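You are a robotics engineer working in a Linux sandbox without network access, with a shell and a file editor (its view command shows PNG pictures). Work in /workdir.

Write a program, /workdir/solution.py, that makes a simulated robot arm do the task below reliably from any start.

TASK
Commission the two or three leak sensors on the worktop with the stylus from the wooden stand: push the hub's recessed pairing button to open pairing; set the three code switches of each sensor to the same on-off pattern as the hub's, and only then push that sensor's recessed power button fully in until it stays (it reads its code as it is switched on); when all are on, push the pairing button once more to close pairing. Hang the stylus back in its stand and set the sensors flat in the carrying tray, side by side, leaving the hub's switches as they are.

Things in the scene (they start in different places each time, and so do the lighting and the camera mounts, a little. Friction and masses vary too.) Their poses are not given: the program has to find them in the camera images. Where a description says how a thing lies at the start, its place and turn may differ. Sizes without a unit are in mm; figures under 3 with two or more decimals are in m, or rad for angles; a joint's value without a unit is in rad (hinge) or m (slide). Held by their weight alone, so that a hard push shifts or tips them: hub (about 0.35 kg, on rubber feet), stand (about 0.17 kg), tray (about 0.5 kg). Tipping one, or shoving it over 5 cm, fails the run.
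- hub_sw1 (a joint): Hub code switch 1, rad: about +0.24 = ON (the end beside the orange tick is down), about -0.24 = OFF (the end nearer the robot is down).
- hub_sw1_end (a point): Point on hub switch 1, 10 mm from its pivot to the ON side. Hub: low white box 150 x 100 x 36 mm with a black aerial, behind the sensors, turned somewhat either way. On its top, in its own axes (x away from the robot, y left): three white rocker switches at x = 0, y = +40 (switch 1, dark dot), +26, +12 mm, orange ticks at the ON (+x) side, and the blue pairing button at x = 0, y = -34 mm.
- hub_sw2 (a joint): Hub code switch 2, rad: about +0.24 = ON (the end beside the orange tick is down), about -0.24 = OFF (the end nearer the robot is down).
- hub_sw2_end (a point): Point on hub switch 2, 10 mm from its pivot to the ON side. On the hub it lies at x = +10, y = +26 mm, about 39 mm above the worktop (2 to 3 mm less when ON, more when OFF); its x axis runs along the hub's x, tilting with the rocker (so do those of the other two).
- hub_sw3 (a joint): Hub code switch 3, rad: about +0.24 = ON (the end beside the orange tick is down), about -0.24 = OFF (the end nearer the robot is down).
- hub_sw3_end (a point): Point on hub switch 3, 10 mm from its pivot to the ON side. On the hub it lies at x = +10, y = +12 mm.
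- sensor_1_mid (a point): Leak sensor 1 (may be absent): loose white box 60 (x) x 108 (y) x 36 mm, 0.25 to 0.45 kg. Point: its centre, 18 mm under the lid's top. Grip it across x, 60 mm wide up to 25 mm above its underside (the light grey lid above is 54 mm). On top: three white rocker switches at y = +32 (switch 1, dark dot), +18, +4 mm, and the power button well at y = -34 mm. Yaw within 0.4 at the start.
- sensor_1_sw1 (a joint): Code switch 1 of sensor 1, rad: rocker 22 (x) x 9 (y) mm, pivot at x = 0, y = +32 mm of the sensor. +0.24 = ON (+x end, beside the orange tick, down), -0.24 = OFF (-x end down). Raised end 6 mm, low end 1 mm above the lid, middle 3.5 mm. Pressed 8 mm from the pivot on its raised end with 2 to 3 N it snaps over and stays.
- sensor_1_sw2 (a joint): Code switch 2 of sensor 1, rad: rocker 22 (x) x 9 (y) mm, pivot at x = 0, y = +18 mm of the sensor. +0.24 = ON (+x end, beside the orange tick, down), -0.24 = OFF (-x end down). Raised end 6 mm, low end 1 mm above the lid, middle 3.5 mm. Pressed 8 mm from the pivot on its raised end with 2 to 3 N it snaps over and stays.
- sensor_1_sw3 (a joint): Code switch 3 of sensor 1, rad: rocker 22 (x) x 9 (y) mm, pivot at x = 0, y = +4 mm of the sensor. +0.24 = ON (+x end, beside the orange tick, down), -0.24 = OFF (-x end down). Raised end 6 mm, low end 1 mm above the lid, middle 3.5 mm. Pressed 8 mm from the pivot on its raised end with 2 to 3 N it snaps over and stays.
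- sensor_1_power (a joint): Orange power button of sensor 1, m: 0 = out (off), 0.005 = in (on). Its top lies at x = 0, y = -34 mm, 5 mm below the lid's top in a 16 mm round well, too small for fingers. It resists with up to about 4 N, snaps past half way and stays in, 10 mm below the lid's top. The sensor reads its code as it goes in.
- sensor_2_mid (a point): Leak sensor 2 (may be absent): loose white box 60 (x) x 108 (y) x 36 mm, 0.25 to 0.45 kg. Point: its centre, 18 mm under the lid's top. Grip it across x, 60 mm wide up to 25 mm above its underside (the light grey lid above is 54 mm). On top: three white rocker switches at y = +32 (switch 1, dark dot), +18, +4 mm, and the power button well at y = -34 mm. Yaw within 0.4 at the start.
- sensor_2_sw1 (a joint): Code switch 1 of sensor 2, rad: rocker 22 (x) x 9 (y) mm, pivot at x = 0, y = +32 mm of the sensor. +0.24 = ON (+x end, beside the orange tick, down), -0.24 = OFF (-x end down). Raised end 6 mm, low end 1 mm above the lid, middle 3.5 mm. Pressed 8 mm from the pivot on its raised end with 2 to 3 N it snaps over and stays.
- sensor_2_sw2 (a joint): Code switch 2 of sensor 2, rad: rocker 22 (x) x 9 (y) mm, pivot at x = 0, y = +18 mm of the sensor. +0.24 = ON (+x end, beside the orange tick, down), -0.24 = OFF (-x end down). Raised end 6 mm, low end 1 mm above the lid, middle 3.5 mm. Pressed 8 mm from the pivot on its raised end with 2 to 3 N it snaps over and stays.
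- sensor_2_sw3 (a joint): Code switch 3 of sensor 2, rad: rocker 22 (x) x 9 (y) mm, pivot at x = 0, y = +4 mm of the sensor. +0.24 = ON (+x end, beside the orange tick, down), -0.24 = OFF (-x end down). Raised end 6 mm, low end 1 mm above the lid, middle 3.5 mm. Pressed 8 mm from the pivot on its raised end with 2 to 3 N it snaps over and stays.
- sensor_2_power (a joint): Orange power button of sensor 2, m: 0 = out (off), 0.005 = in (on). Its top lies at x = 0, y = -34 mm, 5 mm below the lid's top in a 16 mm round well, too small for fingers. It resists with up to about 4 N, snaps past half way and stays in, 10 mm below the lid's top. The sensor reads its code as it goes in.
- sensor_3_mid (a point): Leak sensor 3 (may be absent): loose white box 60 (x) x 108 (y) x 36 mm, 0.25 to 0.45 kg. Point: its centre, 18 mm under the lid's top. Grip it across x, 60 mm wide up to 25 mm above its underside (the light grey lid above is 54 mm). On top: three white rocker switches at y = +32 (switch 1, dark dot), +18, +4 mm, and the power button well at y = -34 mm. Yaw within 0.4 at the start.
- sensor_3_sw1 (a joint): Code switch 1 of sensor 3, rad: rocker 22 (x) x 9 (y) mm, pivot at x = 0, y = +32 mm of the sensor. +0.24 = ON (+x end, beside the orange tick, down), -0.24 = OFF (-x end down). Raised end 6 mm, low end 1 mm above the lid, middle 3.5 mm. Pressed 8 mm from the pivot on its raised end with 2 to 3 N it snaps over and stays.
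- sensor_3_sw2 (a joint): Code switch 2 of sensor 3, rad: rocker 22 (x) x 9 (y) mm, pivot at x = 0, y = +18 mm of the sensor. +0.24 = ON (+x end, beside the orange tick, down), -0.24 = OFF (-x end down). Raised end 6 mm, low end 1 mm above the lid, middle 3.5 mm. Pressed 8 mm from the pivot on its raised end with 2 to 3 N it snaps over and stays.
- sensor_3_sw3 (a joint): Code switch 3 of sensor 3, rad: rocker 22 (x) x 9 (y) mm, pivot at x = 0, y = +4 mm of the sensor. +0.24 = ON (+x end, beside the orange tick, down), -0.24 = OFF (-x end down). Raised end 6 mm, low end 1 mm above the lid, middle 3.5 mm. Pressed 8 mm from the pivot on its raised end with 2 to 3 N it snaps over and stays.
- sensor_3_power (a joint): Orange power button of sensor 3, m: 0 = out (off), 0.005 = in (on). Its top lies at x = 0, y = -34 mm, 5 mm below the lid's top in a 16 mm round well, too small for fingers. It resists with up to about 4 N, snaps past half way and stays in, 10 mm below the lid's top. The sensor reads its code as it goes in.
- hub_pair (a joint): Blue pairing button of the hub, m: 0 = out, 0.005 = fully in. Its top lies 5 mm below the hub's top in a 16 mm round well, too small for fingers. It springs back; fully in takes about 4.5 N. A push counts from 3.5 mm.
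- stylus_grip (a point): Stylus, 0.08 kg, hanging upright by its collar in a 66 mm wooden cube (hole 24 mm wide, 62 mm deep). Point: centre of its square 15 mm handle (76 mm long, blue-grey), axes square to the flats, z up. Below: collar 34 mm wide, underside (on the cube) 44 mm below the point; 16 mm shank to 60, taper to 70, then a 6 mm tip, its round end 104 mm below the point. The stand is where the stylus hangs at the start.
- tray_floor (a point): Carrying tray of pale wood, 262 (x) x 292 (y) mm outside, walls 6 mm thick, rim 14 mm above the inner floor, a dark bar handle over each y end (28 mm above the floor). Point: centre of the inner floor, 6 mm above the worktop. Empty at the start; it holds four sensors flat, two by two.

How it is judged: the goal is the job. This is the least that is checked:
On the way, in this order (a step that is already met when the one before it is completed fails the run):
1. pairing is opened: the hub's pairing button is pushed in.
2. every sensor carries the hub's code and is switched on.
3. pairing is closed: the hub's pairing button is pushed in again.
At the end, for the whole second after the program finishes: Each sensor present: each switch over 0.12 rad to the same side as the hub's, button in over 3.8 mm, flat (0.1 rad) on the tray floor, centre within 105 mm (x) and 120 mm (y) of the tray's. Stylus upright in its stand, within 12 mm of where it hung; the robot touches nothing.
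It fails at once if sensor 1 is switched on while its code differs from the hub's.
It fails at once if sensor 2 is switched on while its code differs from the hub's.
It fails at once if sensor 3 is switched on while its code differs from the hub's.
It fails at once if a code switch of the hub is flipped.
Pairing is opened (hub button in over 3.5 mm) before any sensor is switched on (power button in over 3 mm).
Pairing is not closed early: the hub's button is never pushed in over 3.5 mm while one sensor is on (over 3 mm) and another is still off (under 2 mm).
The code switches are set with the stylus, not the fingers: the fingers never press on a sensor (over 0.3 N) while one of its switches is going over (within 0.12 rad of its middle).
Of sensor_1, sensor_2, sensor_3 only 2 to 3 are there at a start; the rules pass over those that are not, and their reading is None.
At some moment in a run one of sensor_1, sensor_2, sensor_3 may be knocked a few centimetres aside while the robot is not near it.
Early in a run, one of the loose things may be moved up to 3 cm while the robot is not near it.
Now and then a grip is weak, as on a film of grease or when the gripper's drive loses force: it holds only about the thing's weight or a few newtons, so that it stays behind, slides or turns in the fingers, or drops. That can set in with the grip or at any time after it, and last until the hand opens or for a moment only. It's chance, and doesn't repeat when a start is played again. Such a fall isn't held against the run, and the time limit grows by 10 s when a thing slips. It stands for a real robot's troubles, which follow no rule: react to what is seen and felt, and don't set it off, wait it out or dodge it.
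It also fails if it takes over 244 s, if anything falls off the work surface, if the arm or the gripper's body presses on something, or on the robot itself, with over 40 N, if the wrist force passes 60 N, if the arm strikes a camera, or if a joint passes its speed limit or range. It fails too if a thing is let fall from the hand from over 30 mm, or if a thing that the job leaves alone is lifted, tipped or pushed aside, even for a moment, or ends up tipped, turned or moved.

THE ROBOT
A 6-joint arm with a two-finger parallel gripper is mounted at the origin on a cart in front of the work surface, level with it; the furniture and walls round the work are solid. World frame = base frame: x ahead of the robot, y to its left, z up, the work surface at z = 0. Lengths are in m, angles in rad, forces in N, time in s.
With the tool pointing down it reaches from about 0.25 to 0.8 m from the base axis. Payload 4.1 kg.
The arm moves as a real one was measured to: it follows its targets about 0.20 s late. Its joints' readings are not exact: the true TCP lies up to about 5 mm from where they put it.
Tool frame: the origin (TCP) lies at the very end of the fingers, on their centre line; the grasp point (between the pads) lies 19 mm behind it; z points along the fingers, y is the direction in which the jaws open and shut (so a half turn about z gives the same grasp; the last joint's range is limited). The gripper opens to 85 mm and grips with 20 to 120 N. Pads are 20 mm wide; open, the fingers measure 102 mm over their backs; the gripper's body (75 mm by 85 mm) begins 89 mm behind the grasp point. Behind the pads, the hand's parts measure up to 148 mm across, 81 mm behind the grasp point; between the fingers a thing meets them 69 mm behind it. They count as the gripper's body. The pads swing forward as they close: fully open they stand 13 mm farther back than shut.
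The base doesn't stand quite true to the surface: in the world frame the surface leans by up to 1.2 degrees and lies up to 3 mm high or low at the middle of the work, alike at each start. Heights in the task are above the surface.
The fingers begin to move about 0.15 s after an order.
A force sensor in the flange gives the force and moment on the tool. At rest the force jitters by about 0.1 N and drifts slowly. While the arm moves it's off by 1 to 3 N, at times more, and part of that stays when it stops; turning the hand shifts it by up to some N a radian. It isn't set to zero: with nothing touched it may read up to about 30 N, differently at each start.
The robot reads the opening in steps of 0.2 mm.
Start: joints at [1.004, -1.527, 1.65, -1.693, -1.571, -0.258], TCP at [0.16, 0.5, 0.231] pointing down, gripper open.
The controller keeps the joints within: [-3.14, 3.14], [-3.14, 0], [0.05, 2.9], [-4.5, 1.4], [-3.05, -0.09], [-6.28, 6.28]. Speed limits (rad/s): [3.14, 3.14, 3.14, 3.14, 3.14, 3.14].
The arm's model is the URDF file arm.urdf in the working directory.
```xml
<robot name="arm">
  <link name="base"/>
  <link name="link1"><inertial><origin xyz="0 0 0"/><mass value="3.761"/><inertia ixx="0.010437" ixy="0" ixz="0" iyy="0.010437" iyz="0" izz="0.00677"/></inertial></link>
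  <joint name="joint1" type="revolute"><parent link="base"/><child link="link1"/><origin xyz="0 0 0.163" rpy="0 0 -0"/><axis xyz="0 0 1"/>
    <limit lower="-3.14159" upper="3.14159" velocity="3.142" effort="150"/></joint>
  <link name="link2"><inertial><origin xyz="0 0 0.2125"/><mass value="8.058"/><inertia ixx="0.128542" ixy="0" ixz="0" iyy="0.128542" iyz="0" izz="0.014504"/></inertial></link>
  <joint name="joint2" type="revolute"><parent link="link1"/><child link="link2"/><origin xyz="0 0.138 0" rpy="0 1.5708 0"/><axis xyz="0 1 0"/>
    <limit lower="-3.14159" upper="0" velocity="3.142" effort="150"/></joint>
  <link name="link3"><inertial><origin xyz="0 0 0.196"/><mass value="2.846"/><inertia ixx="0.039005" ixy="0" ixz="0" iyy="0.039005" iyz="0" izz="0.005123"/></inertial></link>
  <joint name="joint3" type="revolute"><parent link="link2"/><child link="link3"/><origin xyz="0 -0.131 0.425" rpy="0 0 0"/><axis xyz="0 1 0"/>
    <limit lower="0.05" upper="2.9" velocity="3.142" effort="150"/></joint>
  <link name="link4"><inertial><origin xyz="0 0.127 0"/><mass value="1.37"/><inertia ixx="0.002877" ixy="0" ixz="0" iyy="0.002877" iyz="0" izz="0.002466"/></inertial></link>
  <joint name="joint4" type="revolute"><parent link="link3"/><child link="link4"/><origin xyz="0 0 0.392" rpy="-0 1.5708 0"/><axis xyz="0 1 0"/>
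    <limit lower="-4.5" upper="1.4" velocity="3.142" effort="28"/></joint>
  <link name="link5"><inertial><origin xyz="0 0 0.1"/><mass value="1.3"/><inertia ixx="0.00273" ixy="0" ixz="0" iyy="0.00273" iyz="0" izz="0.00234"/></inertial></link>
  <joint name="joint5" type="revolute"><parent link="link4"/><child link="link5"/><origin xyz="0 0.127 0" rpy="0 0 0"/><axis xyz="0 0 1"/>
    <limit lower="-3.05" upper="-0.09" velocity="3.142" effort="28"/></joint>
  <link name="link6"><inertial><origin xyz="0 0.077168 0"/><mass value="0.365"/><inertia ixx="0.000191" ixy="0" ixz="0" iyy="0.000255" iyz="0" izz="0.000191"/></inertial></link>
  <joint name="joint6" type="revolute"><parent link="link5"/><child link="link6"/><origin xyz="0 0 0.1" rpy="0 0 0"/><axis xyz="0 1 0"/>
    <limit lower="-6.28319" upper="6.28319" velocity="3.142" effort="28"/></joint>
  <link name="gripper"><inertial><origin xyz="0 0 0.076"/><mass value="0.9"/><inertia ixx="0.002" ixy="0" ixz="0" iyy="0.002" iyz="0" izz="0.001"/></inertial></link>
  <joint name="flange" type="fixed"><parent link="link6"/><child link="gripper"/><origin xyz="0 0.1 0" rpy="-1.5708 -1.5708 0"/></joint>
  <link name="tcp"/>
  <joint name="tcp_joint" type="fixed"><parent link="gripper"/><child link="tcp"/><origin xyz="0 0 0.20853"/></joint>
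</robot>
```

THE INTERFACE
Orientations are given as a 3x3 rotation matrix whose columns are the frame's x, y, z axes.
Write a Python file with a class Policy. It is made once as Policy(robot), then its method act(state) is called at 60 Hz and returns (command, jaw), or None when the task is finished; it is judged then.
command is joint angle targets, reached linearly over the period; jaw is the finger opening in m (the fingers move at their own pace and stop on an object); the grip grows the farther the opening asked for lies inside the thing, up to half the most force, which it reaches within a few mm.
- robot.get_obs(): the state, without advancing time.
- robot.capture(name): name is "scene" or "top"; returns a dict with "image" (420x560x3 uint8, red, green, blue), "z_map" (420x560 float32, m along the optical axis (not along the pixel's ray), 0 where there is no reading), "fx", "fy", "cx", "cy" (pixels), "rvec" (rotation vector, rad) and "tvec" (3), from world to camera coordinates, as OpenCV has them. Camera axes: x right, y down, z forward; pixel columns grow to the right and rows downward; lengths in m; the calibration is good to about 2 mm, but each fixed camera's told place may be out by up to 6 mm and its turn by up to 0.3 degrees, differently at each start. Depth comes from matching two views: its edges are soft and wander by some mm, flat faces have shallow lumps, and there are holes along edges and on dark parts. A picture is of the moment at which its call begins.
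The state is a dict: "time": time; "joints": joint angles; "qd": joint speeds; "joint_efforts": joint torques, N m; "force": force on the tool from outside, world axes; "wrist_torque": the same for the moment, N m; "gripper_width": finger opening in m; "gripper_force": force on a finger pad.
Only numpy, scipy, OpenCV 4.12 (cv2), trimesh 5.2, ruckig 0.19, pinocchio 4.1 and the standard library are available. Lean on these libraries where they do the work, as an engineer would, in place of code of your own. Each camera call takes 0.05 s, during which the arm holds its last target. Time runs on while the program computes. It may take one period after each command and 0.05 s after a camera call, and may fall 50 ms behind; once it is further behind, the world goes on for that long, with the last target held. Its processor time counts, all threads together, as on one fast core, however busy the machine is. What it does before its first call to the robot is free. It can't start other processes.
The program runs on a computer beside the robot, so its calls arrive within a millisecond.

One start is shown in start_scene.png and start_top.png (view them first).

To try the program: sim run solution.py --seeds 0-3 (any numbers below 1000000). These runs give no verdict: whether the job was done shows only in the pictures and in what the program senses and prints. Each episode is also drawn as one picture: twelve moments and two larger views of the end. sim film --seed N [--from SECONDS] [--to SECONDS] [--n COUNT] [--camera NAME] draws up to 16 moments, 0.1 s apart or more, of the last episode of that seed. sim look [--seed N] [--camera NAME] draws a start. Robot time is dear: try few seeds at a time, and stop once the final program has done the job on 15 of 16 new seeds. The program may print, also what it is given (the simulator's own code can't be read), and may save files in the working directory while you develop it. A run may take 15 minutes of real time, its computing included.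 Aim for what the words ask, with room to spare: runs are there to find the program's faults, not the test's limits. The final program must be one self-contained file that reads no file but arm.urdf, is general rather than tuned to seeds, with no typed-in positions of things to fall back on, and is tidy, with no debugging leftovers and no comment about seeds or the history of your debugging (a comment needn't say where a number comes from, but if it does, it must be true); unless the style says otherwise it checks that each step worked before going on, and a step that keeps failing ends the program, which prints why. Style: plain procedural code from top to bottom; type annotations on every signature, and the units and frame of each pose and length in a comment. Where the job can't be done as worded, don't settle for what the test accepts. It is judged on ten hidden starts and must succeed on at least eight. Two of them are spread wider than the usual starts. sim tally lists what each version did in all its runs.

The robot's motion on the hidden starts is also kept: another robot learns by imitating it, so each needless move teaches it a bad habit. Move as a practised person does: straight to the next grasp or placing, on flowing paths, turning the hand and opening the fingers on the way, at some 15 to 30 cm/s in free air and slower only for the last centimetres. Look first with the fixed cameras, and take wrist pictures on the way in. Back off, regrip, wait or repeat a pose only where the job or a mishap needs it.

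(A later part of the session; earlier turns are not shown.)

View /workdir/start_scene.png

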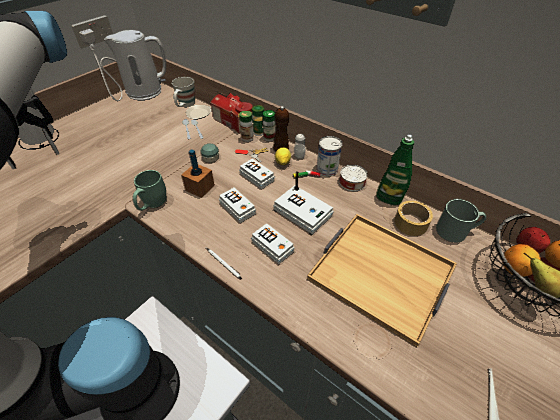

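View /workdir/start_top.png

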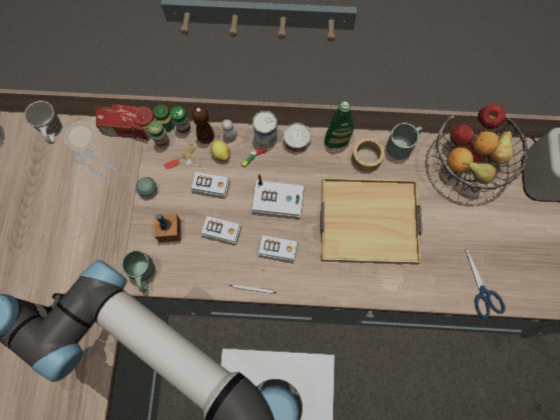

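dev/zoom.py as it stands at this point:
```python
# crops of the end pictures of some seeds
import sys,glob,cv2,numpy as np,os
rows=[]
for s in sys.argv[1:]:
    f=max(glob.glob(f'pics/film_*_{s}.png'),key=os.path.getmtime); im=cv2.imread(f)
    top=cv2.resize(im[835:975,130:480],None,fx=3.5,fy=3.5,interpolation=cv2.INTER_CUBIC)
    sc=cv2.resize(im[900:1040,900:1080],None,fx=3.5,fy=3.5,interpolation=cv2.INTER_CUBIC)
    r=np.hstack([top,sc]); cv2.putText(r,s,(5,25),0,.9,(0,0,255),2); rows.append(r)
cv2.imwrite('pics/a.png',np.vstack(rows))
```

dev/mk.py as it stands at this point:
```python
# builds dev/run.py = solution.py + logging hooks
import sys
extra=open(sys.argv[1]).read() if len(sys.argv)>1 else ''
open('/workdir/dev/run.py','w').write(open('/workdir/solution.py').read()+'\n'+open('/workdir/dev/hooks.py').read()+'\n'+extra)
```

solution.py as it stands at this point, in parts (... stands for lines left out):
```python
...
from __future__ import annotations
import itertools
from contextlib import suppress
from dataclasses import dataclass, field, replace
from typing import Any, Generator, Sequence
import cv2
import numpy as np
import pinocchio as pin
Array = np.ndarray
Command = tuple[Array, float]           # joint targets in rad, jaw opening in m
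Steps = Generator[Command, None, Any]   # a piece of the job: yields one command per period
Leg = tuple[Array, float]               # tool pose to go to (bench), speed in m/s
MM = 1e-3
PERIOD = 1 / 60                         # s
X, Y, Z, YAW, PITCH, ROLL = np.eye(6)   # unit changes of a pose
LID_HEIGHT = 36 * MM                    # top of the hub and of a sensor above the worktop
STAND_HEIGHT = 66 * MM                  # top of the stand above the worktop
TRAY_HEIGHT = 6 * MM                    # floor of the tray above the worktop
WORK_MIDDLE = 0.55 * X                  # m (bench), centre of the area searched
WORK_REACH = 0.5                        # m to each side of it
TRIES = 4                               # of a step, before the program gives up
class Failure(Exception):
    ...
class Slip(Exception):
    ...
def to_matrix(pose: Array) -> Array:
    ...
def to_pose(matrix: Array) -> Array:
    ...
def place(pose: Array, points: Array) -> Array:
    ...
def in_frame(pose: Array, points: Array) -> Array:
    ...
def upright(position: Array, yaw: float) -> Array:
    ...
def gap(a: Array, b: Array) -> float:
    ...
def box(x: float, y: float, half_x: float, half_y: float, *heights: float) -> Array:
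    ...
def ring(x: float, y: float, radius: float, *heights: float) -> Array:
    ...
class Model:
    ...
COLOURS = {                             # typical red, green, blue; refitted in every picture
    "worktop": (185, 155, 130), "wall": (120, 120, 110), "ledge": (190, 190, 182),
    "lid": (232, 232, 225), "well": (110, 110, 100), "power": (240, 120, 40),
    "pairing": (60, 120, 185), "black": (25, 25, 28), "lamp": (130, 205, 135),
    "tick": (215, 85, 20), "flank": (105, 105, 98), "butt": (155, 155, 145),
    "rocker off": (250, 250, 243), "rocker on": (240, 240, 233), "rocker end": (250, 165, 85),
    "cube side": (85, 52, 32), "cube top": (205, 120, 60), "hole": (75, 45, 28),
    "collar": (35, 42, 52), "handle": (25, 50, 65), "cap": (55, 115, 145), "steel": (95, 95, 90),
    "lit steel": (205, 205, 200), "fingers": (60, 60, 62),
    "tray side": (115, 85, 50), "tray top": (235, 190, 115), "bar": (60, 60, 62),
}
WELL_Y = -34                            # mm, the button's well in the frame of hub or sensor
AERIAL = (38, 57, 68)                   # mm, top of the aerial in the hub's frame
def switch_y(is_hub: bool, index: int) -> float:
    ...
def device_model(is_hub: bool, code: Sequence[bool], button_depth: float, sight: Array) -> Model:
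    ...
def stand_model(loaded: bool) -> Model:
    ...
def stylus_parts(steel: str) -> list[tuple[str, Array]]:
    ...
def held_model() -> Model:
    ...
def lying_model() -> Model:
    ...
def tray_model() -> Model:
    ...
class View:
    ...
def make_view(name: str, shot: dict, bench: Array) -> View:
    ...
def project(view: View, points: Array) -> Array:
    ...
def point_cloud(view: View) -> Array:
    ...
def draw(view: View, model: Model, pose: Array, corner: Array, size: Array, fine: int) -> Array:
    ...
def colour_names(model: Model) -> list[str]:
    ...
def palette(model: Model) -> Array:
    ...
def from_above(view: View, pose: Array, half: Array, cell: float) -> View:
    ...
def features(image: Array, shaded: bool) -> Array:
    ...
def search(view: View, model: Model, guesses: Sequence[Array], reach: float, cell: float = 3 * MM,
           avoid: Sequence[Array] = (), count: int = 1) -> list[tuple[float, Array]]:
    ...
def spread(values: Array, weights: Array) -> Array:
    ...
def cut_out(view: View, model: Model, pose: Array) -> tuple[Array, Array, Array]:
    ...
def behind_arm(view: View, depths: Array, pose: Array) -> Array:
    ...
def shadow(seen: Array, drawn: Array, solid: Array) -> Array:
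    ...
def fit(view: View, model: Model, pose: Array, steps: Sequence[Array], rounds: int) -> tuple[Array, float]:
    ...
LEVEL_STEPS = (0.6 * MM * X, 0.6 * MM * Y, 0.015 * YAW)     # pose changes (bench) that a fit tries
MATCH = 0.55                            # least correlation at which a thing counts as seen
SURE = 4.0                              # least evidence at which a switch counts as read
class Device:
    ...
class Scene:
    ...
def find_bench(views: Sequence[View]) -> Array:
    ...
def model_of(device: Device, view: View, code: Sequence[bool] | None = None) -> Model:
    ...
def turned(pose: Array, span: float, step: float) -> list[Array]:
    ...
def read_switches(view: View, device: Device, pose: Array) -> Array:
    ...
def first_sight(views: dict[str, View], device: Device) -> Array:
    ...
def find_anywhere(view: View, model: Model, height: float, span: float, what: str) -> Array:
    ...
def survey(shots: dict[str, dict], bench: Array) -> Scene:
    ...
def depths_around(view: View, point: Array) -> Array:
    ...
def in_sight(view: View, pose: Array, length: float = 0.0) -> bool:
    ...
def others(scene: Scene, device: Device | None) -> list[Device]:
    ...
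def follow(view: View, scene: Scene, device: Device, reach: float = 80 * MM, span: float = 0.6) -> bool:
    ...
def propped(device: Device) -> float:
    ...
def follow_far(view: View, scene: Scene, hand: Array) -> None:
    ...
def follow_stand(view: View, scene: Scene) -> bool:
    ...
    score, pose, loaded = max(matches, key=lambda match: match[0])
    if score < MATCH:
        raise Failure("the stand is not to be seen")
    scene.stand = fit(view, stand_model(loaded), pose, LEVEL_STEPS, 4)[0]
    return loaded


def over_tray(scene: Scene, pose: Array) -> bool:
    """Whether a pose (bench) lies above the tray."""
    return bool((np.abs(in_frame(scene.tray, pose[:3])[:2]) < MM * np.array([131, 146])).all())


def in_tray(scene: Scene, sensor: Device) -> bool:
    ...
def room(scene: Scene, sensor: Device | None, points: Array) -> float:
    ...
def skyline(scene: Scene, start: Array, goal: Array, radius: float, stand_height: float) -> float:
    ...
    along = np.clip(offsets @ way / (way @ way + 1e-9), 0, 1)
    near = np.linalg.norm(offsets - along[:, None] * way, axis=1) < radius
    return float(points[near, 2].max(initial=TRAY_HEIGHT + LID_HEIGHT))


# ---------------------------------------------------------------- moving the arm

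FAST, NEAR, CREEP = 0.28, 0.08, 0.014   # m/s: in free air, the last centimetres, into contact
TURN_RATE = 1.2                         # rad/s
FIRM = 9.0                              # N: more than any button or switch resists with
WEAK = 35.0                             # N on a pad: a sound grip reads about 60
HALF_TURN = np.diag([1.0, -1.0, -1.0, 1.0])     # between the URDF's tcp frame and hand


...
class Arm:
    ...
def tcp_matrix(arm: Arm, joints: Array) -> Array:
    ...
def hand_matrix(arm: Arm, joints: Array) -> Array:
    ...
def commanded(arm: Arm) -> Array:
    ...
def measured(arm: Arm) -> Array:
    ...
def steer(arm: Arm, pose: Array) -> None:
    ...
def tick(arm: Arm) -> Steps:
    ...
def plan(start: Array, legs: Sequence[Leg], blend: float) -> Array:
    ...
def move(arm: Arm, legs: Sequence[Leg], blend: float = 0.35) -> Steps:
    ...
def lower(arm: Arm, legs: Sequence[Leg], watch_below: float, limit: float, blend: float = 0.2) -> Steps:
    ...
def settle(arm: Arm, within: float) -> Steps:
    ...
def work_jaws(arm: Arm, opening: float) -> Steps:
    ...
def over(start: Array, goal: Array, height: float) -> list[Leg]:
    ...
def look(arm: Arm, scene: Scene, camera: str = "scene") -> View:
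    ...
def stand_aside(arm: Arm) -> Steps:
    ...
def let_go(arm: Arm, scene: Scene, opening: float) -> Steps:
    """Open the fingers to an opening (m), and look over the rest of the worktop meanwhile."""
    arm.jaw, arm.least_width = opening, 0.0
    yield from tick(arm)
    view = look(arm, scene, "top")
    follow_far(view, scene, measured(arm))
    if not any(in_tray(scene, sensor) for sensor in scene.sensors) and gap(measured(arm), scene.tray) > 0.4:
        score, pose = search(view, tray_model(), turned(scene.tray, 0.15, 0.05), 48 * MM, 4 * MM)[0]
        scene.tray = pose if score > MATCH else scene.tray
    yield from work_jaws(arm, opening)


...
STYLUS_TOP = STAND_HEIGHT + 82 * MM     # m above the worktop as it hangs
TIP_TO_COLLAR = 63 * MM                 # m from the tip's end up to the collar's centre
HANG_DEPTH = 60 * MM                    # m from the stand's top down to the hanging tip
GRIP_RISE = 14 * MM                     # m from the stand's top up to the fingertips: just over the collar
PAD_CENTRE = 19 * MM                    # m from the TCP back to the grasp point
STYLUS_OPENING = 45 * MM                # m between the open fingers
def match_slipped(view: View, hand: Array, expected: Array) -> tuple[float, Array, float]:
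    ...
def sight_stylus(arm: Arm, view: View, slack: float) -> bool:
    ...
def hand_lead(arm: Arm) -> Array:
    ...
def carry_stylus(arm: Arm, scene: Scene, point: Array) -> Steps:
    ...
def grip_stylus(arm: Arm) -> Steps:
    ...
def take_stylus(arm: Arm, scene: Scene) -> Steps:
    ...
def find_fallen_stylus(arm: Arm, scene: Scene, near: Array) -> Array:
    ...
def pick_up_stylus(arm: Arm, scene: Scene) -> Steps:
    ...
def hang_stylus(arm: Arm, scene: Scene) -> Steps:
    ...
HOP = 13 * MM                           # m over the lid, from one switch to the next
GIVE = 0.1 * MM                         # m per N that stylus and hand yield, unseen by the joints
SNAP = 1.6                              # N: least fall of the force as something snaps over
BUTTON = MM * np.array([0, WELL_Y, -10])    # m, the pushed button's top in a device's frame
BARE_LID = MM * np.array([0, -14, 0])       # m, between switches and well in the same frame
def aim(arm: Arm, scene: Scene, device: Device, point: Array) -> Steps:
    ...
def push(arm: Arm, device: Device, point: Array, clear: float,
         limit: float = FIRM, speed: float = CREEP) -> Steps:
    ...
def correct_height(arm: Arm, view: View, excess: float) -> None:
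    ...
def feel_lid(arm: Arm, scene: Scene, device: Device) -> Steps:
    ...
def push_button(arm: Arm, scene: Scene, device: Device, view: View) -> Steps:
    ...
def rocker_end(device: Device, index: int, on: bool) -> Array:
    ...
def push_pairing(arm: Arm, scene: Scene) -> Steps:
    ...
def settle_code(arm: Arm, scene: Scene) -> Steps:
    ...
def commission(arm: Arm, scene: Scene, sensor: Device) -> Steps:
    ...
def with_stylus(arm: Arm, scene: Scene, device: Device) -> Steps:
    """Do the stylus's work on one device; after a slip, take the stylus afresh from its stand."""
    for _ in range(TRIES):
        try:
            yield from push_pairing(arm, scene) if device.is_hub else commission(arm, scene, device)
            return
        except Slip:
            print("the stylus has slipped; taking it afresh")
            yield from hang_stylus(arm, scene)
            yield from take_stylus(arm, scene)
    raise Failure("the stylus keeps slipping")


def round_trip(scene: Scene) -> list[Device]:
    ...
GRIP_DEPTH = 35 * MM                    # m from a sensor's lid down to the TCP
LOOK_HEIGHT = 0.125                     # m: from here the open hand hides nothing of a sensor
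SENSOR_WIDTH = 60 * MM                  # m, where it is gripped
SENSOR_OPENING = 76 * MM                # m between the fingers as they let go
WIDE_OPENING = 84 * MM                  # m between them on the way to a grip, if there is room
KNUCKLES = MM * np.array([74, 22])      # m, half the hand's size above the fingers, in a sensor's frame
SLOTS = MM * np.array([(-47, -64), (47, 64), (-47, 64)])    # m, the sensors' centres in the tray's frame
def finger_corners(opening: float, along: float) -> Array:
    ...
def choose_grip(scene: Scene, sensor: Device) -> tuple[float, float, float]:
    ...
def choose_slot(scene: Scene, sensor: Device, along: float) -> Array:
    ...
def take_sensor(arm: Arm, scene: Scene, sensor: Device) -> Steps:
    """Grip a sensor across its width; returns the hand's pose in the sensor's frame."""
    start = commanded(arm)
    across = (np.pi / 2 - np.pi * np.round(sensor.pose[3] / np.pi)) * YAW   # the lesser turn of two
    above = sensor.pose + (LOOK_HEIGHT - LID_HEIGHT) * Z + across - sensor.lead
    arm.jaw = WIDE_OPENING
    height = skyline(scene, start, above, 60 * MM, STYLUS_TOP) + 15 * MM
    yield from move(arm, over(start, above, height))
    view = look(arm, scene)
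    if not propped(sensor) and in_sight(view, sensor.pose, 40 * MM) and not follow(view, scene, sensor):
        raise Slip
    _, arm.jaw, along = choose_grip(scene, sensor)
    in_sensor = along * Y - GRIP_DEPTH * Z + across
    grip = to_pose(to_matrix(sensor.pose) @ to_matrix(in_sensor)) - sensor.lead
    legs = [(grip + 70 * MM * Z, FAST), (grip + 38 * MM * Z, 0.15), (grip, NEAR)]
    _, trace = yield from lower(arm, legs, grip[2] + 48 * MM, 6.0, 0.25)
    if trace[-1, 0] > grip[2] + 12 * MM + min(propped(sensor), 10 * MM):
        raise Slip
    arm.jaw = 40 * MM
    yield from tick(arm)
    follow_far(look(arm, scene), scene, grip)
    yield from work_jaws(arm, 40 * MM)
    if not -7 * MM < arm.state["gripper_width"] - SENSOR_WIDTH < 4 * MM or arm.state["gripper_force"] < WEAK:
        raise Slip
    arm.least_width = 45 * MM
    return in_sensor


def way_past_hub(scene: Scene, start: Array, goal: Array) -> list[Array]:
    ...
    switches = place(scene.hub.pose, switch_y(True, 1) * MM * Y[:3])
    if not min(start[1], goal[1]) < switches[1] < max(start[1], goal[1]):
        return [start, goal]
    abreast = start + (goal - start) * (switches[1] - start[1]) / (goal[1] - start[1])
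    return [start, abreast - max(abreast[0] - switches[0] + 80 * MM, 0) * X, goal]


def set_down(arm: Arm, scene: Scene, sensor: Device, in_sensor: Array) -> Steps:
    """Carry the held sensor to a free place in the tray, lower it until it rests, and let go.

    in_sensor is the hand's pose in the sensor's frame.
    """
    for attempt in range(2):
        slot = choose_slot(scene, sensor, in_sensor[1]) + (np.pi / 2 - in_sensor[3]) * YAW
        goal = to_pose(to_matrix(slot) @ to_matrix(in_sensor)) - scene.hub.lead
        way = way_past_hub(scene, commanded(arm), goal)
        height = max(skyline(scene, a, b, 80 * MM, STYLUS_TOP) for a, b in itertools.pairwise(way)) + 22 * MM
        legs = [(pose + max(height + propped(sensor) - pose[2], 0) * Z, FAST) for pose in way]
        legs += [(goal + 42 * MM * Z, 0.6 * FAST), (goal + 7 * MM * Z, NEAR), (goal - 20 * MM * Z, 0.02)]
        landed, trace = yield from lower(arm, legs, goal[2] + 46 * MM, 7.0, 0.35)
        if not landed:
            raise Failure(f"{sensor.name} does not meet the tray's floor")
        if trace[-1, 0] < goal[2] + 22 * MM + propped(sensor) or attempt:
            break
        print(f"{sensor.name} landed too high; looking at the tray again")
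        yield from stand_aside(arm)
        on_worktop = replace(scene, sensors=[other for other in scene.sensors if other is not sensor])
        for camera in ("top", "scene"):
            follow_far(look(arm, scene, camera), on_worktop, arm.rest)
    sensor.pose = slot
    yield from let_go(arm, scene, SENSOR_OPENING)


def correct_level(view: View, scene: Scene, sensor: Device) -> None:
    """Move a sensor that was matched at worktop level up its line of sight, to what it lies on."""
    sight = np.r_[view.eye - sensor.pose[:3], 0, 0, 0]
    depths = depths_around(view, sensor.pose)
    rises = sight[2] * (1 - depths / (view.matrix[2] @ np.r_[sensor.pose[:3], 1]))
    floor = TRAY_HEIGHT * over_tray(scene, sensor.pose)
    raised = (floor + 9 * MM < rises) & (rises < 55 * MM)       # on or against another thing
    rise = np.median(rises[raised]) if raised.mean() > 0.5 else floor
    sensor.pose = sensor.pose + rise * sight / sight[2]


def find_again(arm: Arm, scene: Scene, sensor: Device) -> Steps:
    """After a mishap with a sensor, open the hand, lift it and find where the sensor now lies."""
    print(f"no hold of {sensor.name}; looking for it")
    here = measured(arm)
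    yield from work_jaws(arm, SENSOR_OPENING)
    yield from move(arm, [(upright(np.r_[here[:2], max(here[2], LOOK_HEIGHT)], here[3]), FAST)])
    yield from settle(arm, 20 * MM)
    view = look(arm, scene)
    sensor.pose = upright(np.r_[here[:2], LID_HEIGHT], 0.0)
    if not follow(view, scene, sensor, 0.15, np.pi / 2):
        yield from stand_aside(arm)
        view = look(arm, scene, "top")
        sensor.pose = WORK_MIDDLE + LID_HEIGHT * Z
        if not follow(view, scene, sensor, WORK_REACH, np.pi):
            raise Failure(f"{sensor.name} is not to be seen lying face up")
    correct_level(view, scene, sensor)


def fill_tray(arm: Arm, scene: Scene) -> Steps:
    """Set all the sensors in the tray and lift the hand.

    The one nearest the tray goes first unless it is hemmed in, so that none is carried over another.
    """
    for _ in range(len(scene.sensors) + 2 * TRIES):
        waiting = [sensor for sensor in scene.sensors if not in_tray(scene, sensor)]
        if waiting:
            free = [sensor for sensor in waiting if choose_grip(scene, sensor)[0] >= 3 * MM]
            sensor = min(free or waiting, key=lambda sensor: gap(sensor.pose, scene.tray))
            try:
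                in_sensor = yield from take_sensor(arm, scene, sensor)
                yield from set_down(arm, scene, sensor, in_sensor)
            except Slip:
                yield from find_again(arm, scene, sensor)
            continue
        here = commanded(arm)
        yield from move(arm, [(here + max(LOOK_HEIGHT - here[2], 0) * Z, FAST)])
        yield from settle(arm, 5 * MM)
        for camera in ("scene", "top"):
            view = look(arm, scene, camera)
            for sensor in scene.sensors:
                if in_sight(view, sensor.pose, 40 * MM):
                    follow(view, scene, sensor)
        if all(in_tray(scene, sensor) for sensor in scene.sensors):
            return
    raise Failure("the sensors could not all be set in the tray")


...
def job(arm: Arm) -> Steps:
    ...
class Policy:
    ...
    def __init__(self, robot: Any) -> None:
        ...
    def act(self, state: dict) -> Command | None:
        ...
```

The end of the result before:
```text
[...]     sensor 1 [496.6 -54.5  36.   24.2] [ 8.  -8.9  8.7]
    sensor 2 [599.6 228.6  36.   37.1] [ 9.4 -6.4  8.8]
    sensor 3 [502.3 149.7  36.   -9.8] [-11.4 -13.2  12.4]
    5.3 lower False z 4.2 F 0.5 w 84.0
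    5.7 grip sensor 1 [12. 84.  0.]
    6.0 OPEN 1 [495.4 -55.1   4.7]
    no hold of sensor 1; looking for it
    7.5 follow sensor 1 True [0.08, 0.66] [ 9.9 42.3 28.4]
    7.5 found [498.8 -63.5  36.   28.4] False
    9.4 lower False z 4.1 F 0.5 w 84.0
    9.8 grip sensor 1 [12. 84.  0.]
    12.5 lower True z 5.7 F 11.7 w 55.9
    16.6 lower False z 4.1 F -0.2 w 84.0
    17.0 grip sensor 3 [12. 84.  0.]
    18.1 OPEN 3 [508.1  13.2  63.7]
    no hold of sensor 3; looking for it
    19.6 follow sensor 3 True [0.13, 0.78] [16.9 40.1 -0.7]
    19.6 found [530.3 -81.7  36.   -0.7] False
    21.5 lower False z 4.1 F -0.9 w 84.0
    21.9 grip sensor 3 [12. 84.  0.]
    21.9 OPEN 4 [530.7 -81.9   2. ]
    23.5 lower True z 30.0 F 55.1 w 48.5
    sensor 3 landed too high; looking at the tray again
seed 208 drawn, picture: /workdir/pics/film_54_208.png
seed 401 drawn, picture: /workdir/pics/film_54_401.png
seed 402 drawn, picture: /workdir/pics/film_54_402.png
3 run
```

```bash
cd /workdir && python - <<'E'
s=open('solution.py').read()
def rep(a,b,n=1):
    global s
    assert s.count(a)==n,(a,s.count(a))
    s=s.replace(a,b)
rep('FAST, NEAR, CREEP = 0.28, 0.08, 0.014','FAST, NEAR, CREEP = 0.28, 0.06, 0.014')
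rep('''    arm.least_width = 45 * MM
    return in_sensor
''','''    arm.least_width = arm.state["gripper_width"] - 3.5 * MM
    return in_sensor
''')
a=s.index('def set_down('); b=s.index('def correct_level(')
s=s[:a]+'''def land(arm: Arm, scene: Scene, sensor: Device, in_sensor: Array, sag: float) -> Steps:
    """Carry the held sensor to a free place in the tray and lower it until it rests on something.

    in_sensor: the hand's pose in the sensor's frame. sag: m by which the sensor may hang low.
    Returns the lid's pose there (bench), and whether it came down as far as the tray's floor.
    """
    slot = choose_slot(scene, sensor, in_sensor[1]) + (np.pi / 2 - in_sensor[3]) * YAW
    goal = to_pose(to_matrix(slot) @ to_matrix(in_sensor)) - scene.hub.lead
    way = way_past_hub(scene, commanded(arm), goal)
    height = max(skyline(scene, a, b, 80 * MM, STYLUS_TOP) for a, b in itertools.pairwise(way)) + 22 * MM
    legs = [(pose + max(height + sag - pose[2], 0) * Z, FAST) for pose in way]
    contact = goal + sag * Z
    legs += [(contact + 42 * MM * Z, 0.15), (contact + 7 * MM * Z, NEAR), (goal - 20 * MM * Z, 0.02)]
    landed, trace = yield from lower(arm, legs, contact[2] + 46 * MM, 7.0, 0.35)
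    if not landed:
        raise Failure(f"{sensor.name} does not meet the tray's floor")
    return slot, trace[-1, 0] < contact[2] + 22 * MM


def set_down(arm: Arm, scene: Scene, sensor: Device, in_sensor: Array) -> Steps:
    """Set the held sensor in the tray; in_sensor is the hand's pose in the sensor's frame."""
    sag = propped(sensor)
    try:
        slot, on_floor = yield from land(arm, scene, sensor, in_sensor, sag)
    except Slip:                        # the fingers may yet have caught it by its narrower lid
        print(f"{sensor.name} is sliding in the fingers")
        sag, arm.least_width = 30 * MM, 45 * MM
        yield from move(arm, [(commanded(arm) + sag * Z, 0.15)], 0.15)
        slot, on_floor = yield from land(arm, scene, sensor, in_sensor, sag)
    if not on_floor:
        print(f"{sensor.name} landed too high; looking at the tray again")
        yield from stand_aside(arm)
        on_worktop = replace(scene, sensors=[other for other in scene.sensors if other is not sensor])
        for camera in ("top", "scene"):
            follow_far(look(arm, scene, camera), on_worktop, arm.rest)
        slot, on_floor = yield from land(arm, scene, sensor, in_sensor, sag)
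    sensor.pose = slot
    yield from let_go(arm, scene, SENSOR_OPENING)
    if sag or not on_floor:
        yield from find_again(arm, scene, sensor)


'''+s[b:]
rep('''    print(f"no hold of {sensor.name}; looking for it")
''','''    print(f"looking where {sensor.name} lies now")
''')
rep('''            except Slip:
                yield from find_again''','''            except Slip:
                print(f"no hold of {sensor.name}")
                yield from find_again''')
open('solution.py','w').write(s)
E
python dev/zoom.py 401 402
```

View /workdir/pics/a.png

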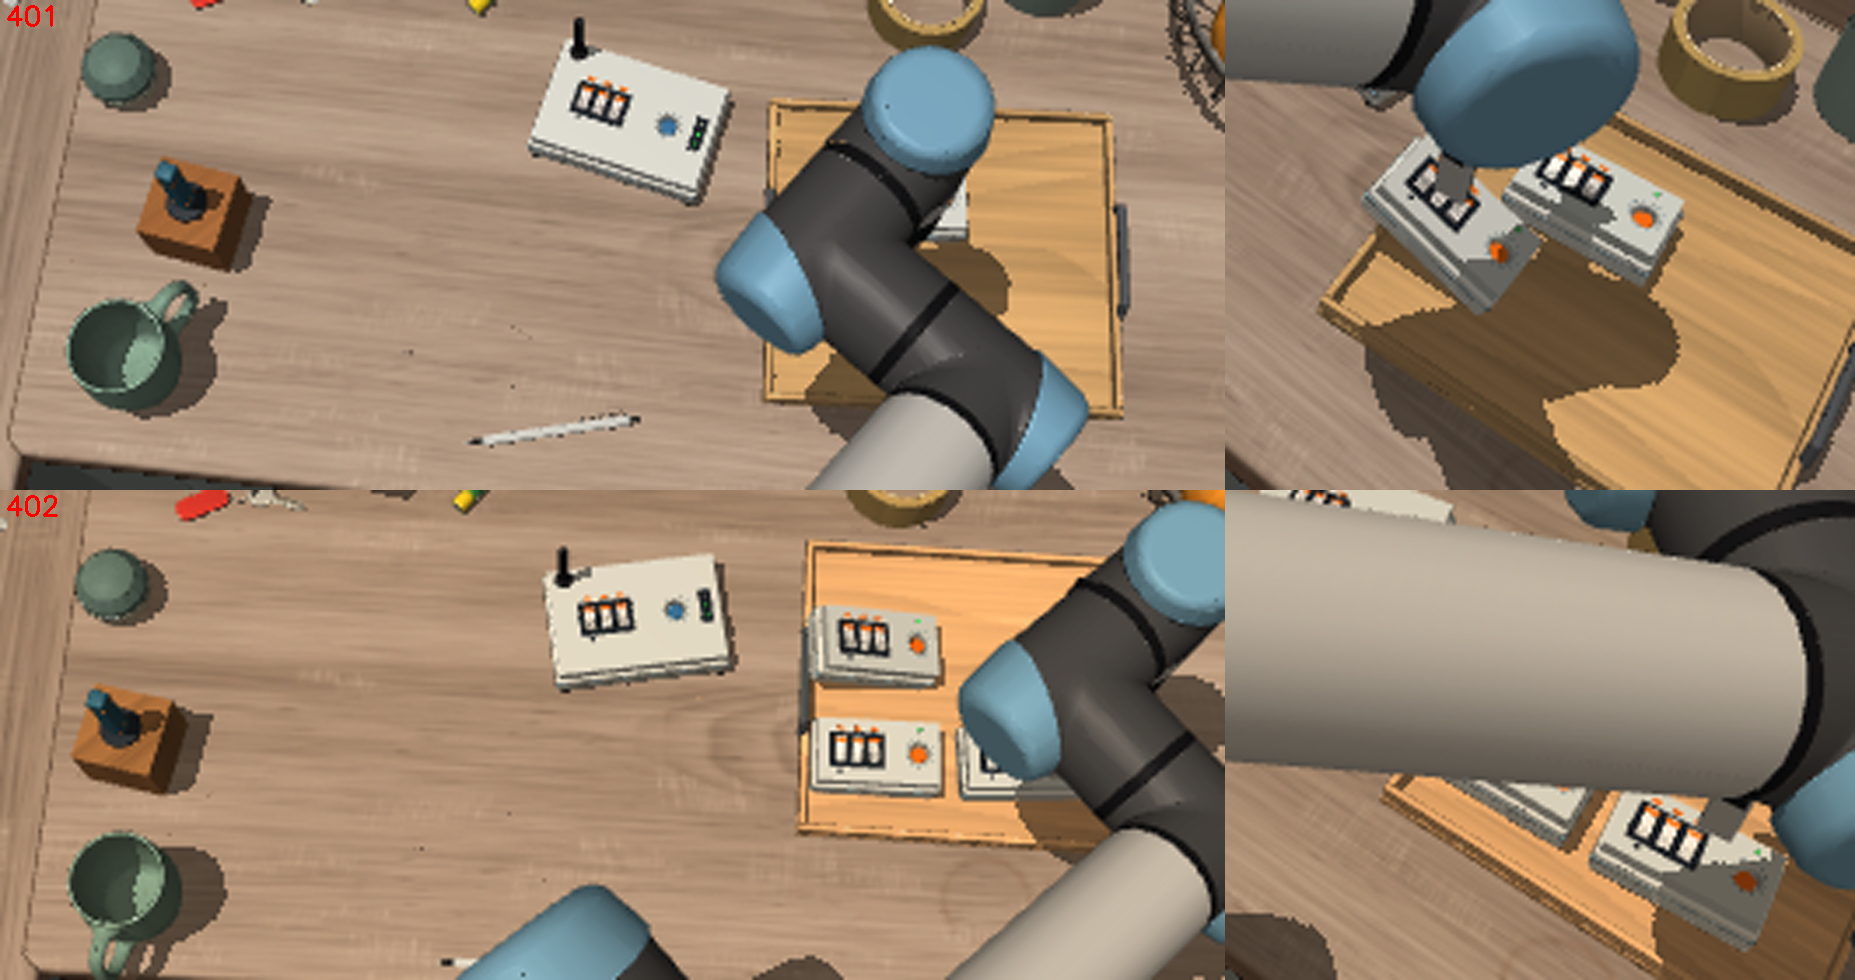

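```bash
cd /workdir && python - <<'E'
s=open('solution.py').read()
def rep(a,b,n=1):
    global s
    assert s.count(a)==n,(a,s.count(a))
    s=s.replace(a,b)
rep('''        score, pose = search(view, tray_model(), turned(scene.tray, 0.15, 0.05), 48 * MM, 4 * MM)[0]
        scene.tray = pose if score > MATCH else scene.tray
''','''        follow_tray(view, scene)
''')
rep('''def over_tray(''','''def follow_tray(view: View, scene: Scene) -> None:
    """Update the tray's pose from a view, if it is to be seen."""
    score, pose = search(view, tray_model(), turned(scene.tray, 0.15, 0.05), 48 * MM, 4 * MM)[0]
    if score > MATCH:
        scene.tray = pose


def over_tray(''')
rep('''        for camera in ("top", "scene"):
            follow_far(look(arm, scene, camera), on_worktop, arm.rest)
''','''        view = look(arm, scene, "top")
        follow_tray(view, scene)
        follow_far(view, on_worktop, arm.rest)
''')
rep('''        view = look(arm, scene, "top")
        sensor.pose = WORK_MIDDLE''','''        view = look(arm, scene, "top")
        follow_tray(view, scene)
        sensor.pose = WORK_MIDDLE''')
rep('''        for camera in ("scene", "top"):
            view = look(arm, scene, camera)
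            for sensor in scene.sensors:
                if in_sight(view, sensor.pose, 40 * MM):
                    follow(view, scene, sensor)
''','''        views = [look(arm, scene, camera) for camera in ("scene", "top")]
        for sensor in scene.sensors:
            seen = [follow(view, scene, sensor) for view in views if in_sight(view, sensor.pose, 40 * MM)]
            if seen and not any(seen):
                yield from find_again(arm, scene, sensor)
''')
open('solution.py','w').write(s)
E
awk 'length>109{print FNR": "$0}' solution.py
python dev/mk.py dev/x_sdrop.py && sim run dev/run.py --seeds 401,402,208 2>&1 | cut -c1-170 | grep -v '^    sensor . \[' ; python dev/zoom.py 401 402 208
```

View /workdir/pics/a.png

```text
seed 401: ran (27.57 s, 1.19 s of it while the program computed)
  peaks (forces smoothed over 0.04 s; joint_speed as a share of its limit): {'wrist_N': 23.25, 'joint_speed': 0.4}
  printed:
    cam half diff [-1.1 -2.6] stand [488.4 344.8  66.   -9.4] [ 0.2 -0.3] tray [ 524. -260.    6.   -0.]
    the hub [616.4  -1.7  36.  -12.1] [10.   9.2 11.9]
    5.7 lower False z 4.0 F -0.3 w 84.0
    6.1 grip sensor 2 [12. 84.  0.]
    6.3 OPEN 1 [445.7  72.3   4.8]
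    sensor 2 is sliding in the fingers
    no hold of sensor 2
    looking where sensor 2 lies now
    7.8 follow sensor 2 True [0.09, 0.8] [-18.7  41.3  41.3]
    7.8 found [449.7  68.   36.   41.3] False
    9.8 lower False z 4.0 F 0.0 w 84.0
    10.3 grip sensor 2 [12. 84.  0.]
    12.9 lower True z 7.0 F 17.5 w 56.1
    16.4 lower False z 4.4 F 0.4 w 84.0
    16.8 grip sensor 1 [12. 84.  0.]
    17.7 OPEN 3 [529.1  84.1  63.1]
    sensor 1 is sliding in the fingers
    no hold of sensor 1
    looking where sensor 1 lies now
    19.1 follow sensor 1 True [0.05, 0.69] [ 6.2 39.8  0.2]
    19.1 found [511.4  -8.1  36.    0.2] False
    21.1 lower False z 4.4 F -0.4 w 68.1
    21.5 grip sensor 1 [ 3.7 68.   0. ]
    21.5 OPEN 4 [512.2  -8.3   2.2]
    sensor 1 is sliding in the fingers
    24.6 lower True z 31.0 F 17.6 w 48.5
    looking where sensor 1 lies now
    25.6 follow sensor 1 True [0.7, 0.65] [ 2.8  2.2 -0.8]
    25.6 found [ 476.  -195.    42.    -0.8] True
    26.1 stand True [0.57, 0.84] [-0.3  1.3  0.3]
    done
    WEAK FORCE [ 6.7 21.7] 0.0
    log 72032
seed 402: ran (37.34 s, 1.64 s of it while the program computed)
  peaks (forces smoothed over 0.04 s; joint_speed as a share of its limit): {'wrist_N': 44.98, 'joint_speed': 0.26}
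  printed:
    cam half diff [ 2.5 -4.3] stand [473.3 400.4  66.  -11.4] [-0.6  0.8] tray [ 539.8 -284.2    6.     2.9]
    the hub [593.  -17.6  36.    1.8] [8.4 8.8 5.5]
    5.3 lower False z 4.0 F -0.1 w 84.0
    5.8 grip sensor 1 [12. 84.  0.]
    6.0 OPEN 1 [454.1 -48.1   4.7]
    sensor 1 is sliding in the fingers
    no hold of sensor 1
    looking where sensor 1 lies now
    7.5 follow sensor 1 True [-0.02, 0.8] [-13.7  44.5 -11. ]
    7.5 found [448.7 -53.9  36.  -11. ] False
    9.6 lower False z 4.0 F 0.2 w 84.0
    10.0 grip sensor 1 [12. 84.  0.]
    sensor 1 is sliding in the fingers
    no hold of sensor 1
    looking where sensor 1 lies now
    11.4 follow sensor 1 True [0.43, 0.68] [  0.7   2.9 -11.4]
    11.4 found [450.3 -54.3  36.  -11.4] False
    13.4 lower False z 4.0 F 0.5 w 84.0
    13.8 grip sensor 1 [12. 84.  0.]
    13.8 OPEN 3 [451.  -54.5   1.9]
    16.0 lower True z 22.9 F 31.3 w 53.7
    19.8 lower False z 4.0 F 0.5 w 84.0
    20.2 grip sensor 2 [12. 84.  0.]
    21.2 OPEN 4 [495.2 -31.2  63.9]
    sensor 2 is sliding in the fingers
    no hold of sensor 2
    looking where sensor 2 lies now
    22.7 follow sensor 2 True [0.23, 0.75] [ -2.7 -32.9   2.9]
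    22.7 found [ 547.1 -187.5   42.     2.9] False
    24.7 lower False z 10.4 F 0.2 w 84.0
    25.1 grip sensor 2 [12. 84.  0.]
    26.8 lower True z 8.0 F 15.3 w 56.1
    30.8 lower False z 4.4 F -0.1 w 84.0
    31.2 grip sensor 3 [12. 84.  0.]
    34.6 lower True z 6.2 F 16.3 w 56.3
    35.8 follow sensor 3 True [0.72, 0.72] [-2.1 -2.8 -0.8]
    35.9 stand True [0.51, 0.87] [ 1.2 -1.4  0.2]
    done
    WEAK FORCE [10.2 21.4] 3.8570730295032263
    log 06556
seed 208: ran (44.35 s, 1.65 s of it while the program computed)
  peaks (forces smoothed over 0.04 s; joint_speed as a share of its limit): {'wrist_N': 22.88, 'joint_speed': 0.32}
  printed:
    cam half diff [3.7 0.7] stand [526.5 352.3  66.    1.7] [0.5 1.8] tray [ 479.6 -332.3    6.     7.6]
    the hub [680.2 -17.3  36.  -17.2] [10.1 11.1 11.2]
    5.3 lower False z 4.5 F -0.2 w 84.0
    5.8 grip sensor 1 [12. 84.  0.]
    6.0 OPEN 1 [495.4 -55.1   4.7]
    sensor 1 is sliding in the fingers
    no hold of sensor 1
    looking where sensor 1 lies now
    7.5 follow sensor 1 True [0.06, 0.62] [10.2 42.4 28.4]
    7.5 found [499.  -63.1  36.   28.4] False
    9.6 lower False z 4.5 F 0.1 w 84.0
    10.0 grip sensor 1 [12. 84.  0.]
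    12.8 lower True z 5.7 F 18.0 w 55.9
    17.0 lower False z 4.4 F -0.3 w 84.0
    17.4 grip sensor 3 [12. 84.  0.]
    sensor 3 is sliding in the fingers
    no hold of sensor 3
    looking where sensor 3 lies now
    18.9 follow sensor 3 True [0.53, 0.81] [  4.6   1.9 -10.4]
    18.9 found [507.5 149.   36.  -10.4] False
    20.8 lower False z 4.4 F 0.6 w 84.0
    21.2 grip sensor 3 [12. 84.  0.]
    22.6 OPEN 4 [513.8 -76.4  63.8]
    sensor 3 is sliding in the fingers
    no hold of sensor 3
    looking where sensor 3 lies now
    24.1 follow sensor 3 True [-0.05, 0.73] [21.9 75.2 16.4]
    24.1 found [ 528.5 -140.1   51.4   16.4] False
    26.2 lower False z 19.9 F 0.5 w 84.0
    26.6 grip sensor 3 [12. 84.  0.]
    sensor 3 is sliding in the fingers
    no hold of sensor 3
    looking where sensor 3 lies now
    28.0 follow sensor 3 True [0.25, 0.68] [17.7  8.6 23.3]
    28.0 found [ 532.3 -138.5   55.6   23.3] False
    29.9 lower False z 24.0 F -0.7 w 84.0
    30.4 grip sensor 3 [12. 84.  0.]
    32.6 lower True z 23.6 F 7.1 w 55.9
    looking where sensor 3 lies now
    33.6 follow sensor 3 True [0.78, 0.77] [ 3.4 -1.9  2.2]
    33.6 found [ 517.1 -265.3   42.     2.2] True
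    37.2 lower False z 4.4 F -0.4 w 84.0
    37.2 follow sensor 3 True [0.14, 0.79] [-34.6 -27.3  -2.4]
    37.6 grip sensor 2 [12. 84.  0.]
    41.6 lower True z 4.3 F 10.6 w 56.1
    41.6 follow sensor 3 True [0.75, 0.75] [ 2.3  3.6 -0.1]
    42.8 follow sensor 3 True [0.81, 0.81] [-2.3 -3.5  0.1]
    42.8 follow sensor 3 True [0.77, 0.78] [ 2.3  3.6 -0.1]
    42.9 stand True [0.45, 0.87] [-1.  -3.6  0.5]
    done
    WEAK FORCE [ 6.4 26.9] 0.0
    log 58475
seed 208 drawn, picture: /workdir/pics/film_57_208.png
seed 401 drawn, picture: /workdir/pics/film_57_401.png
seed 402 drawn, picture: /workdir/pics/film_57_402.png
3 run
```

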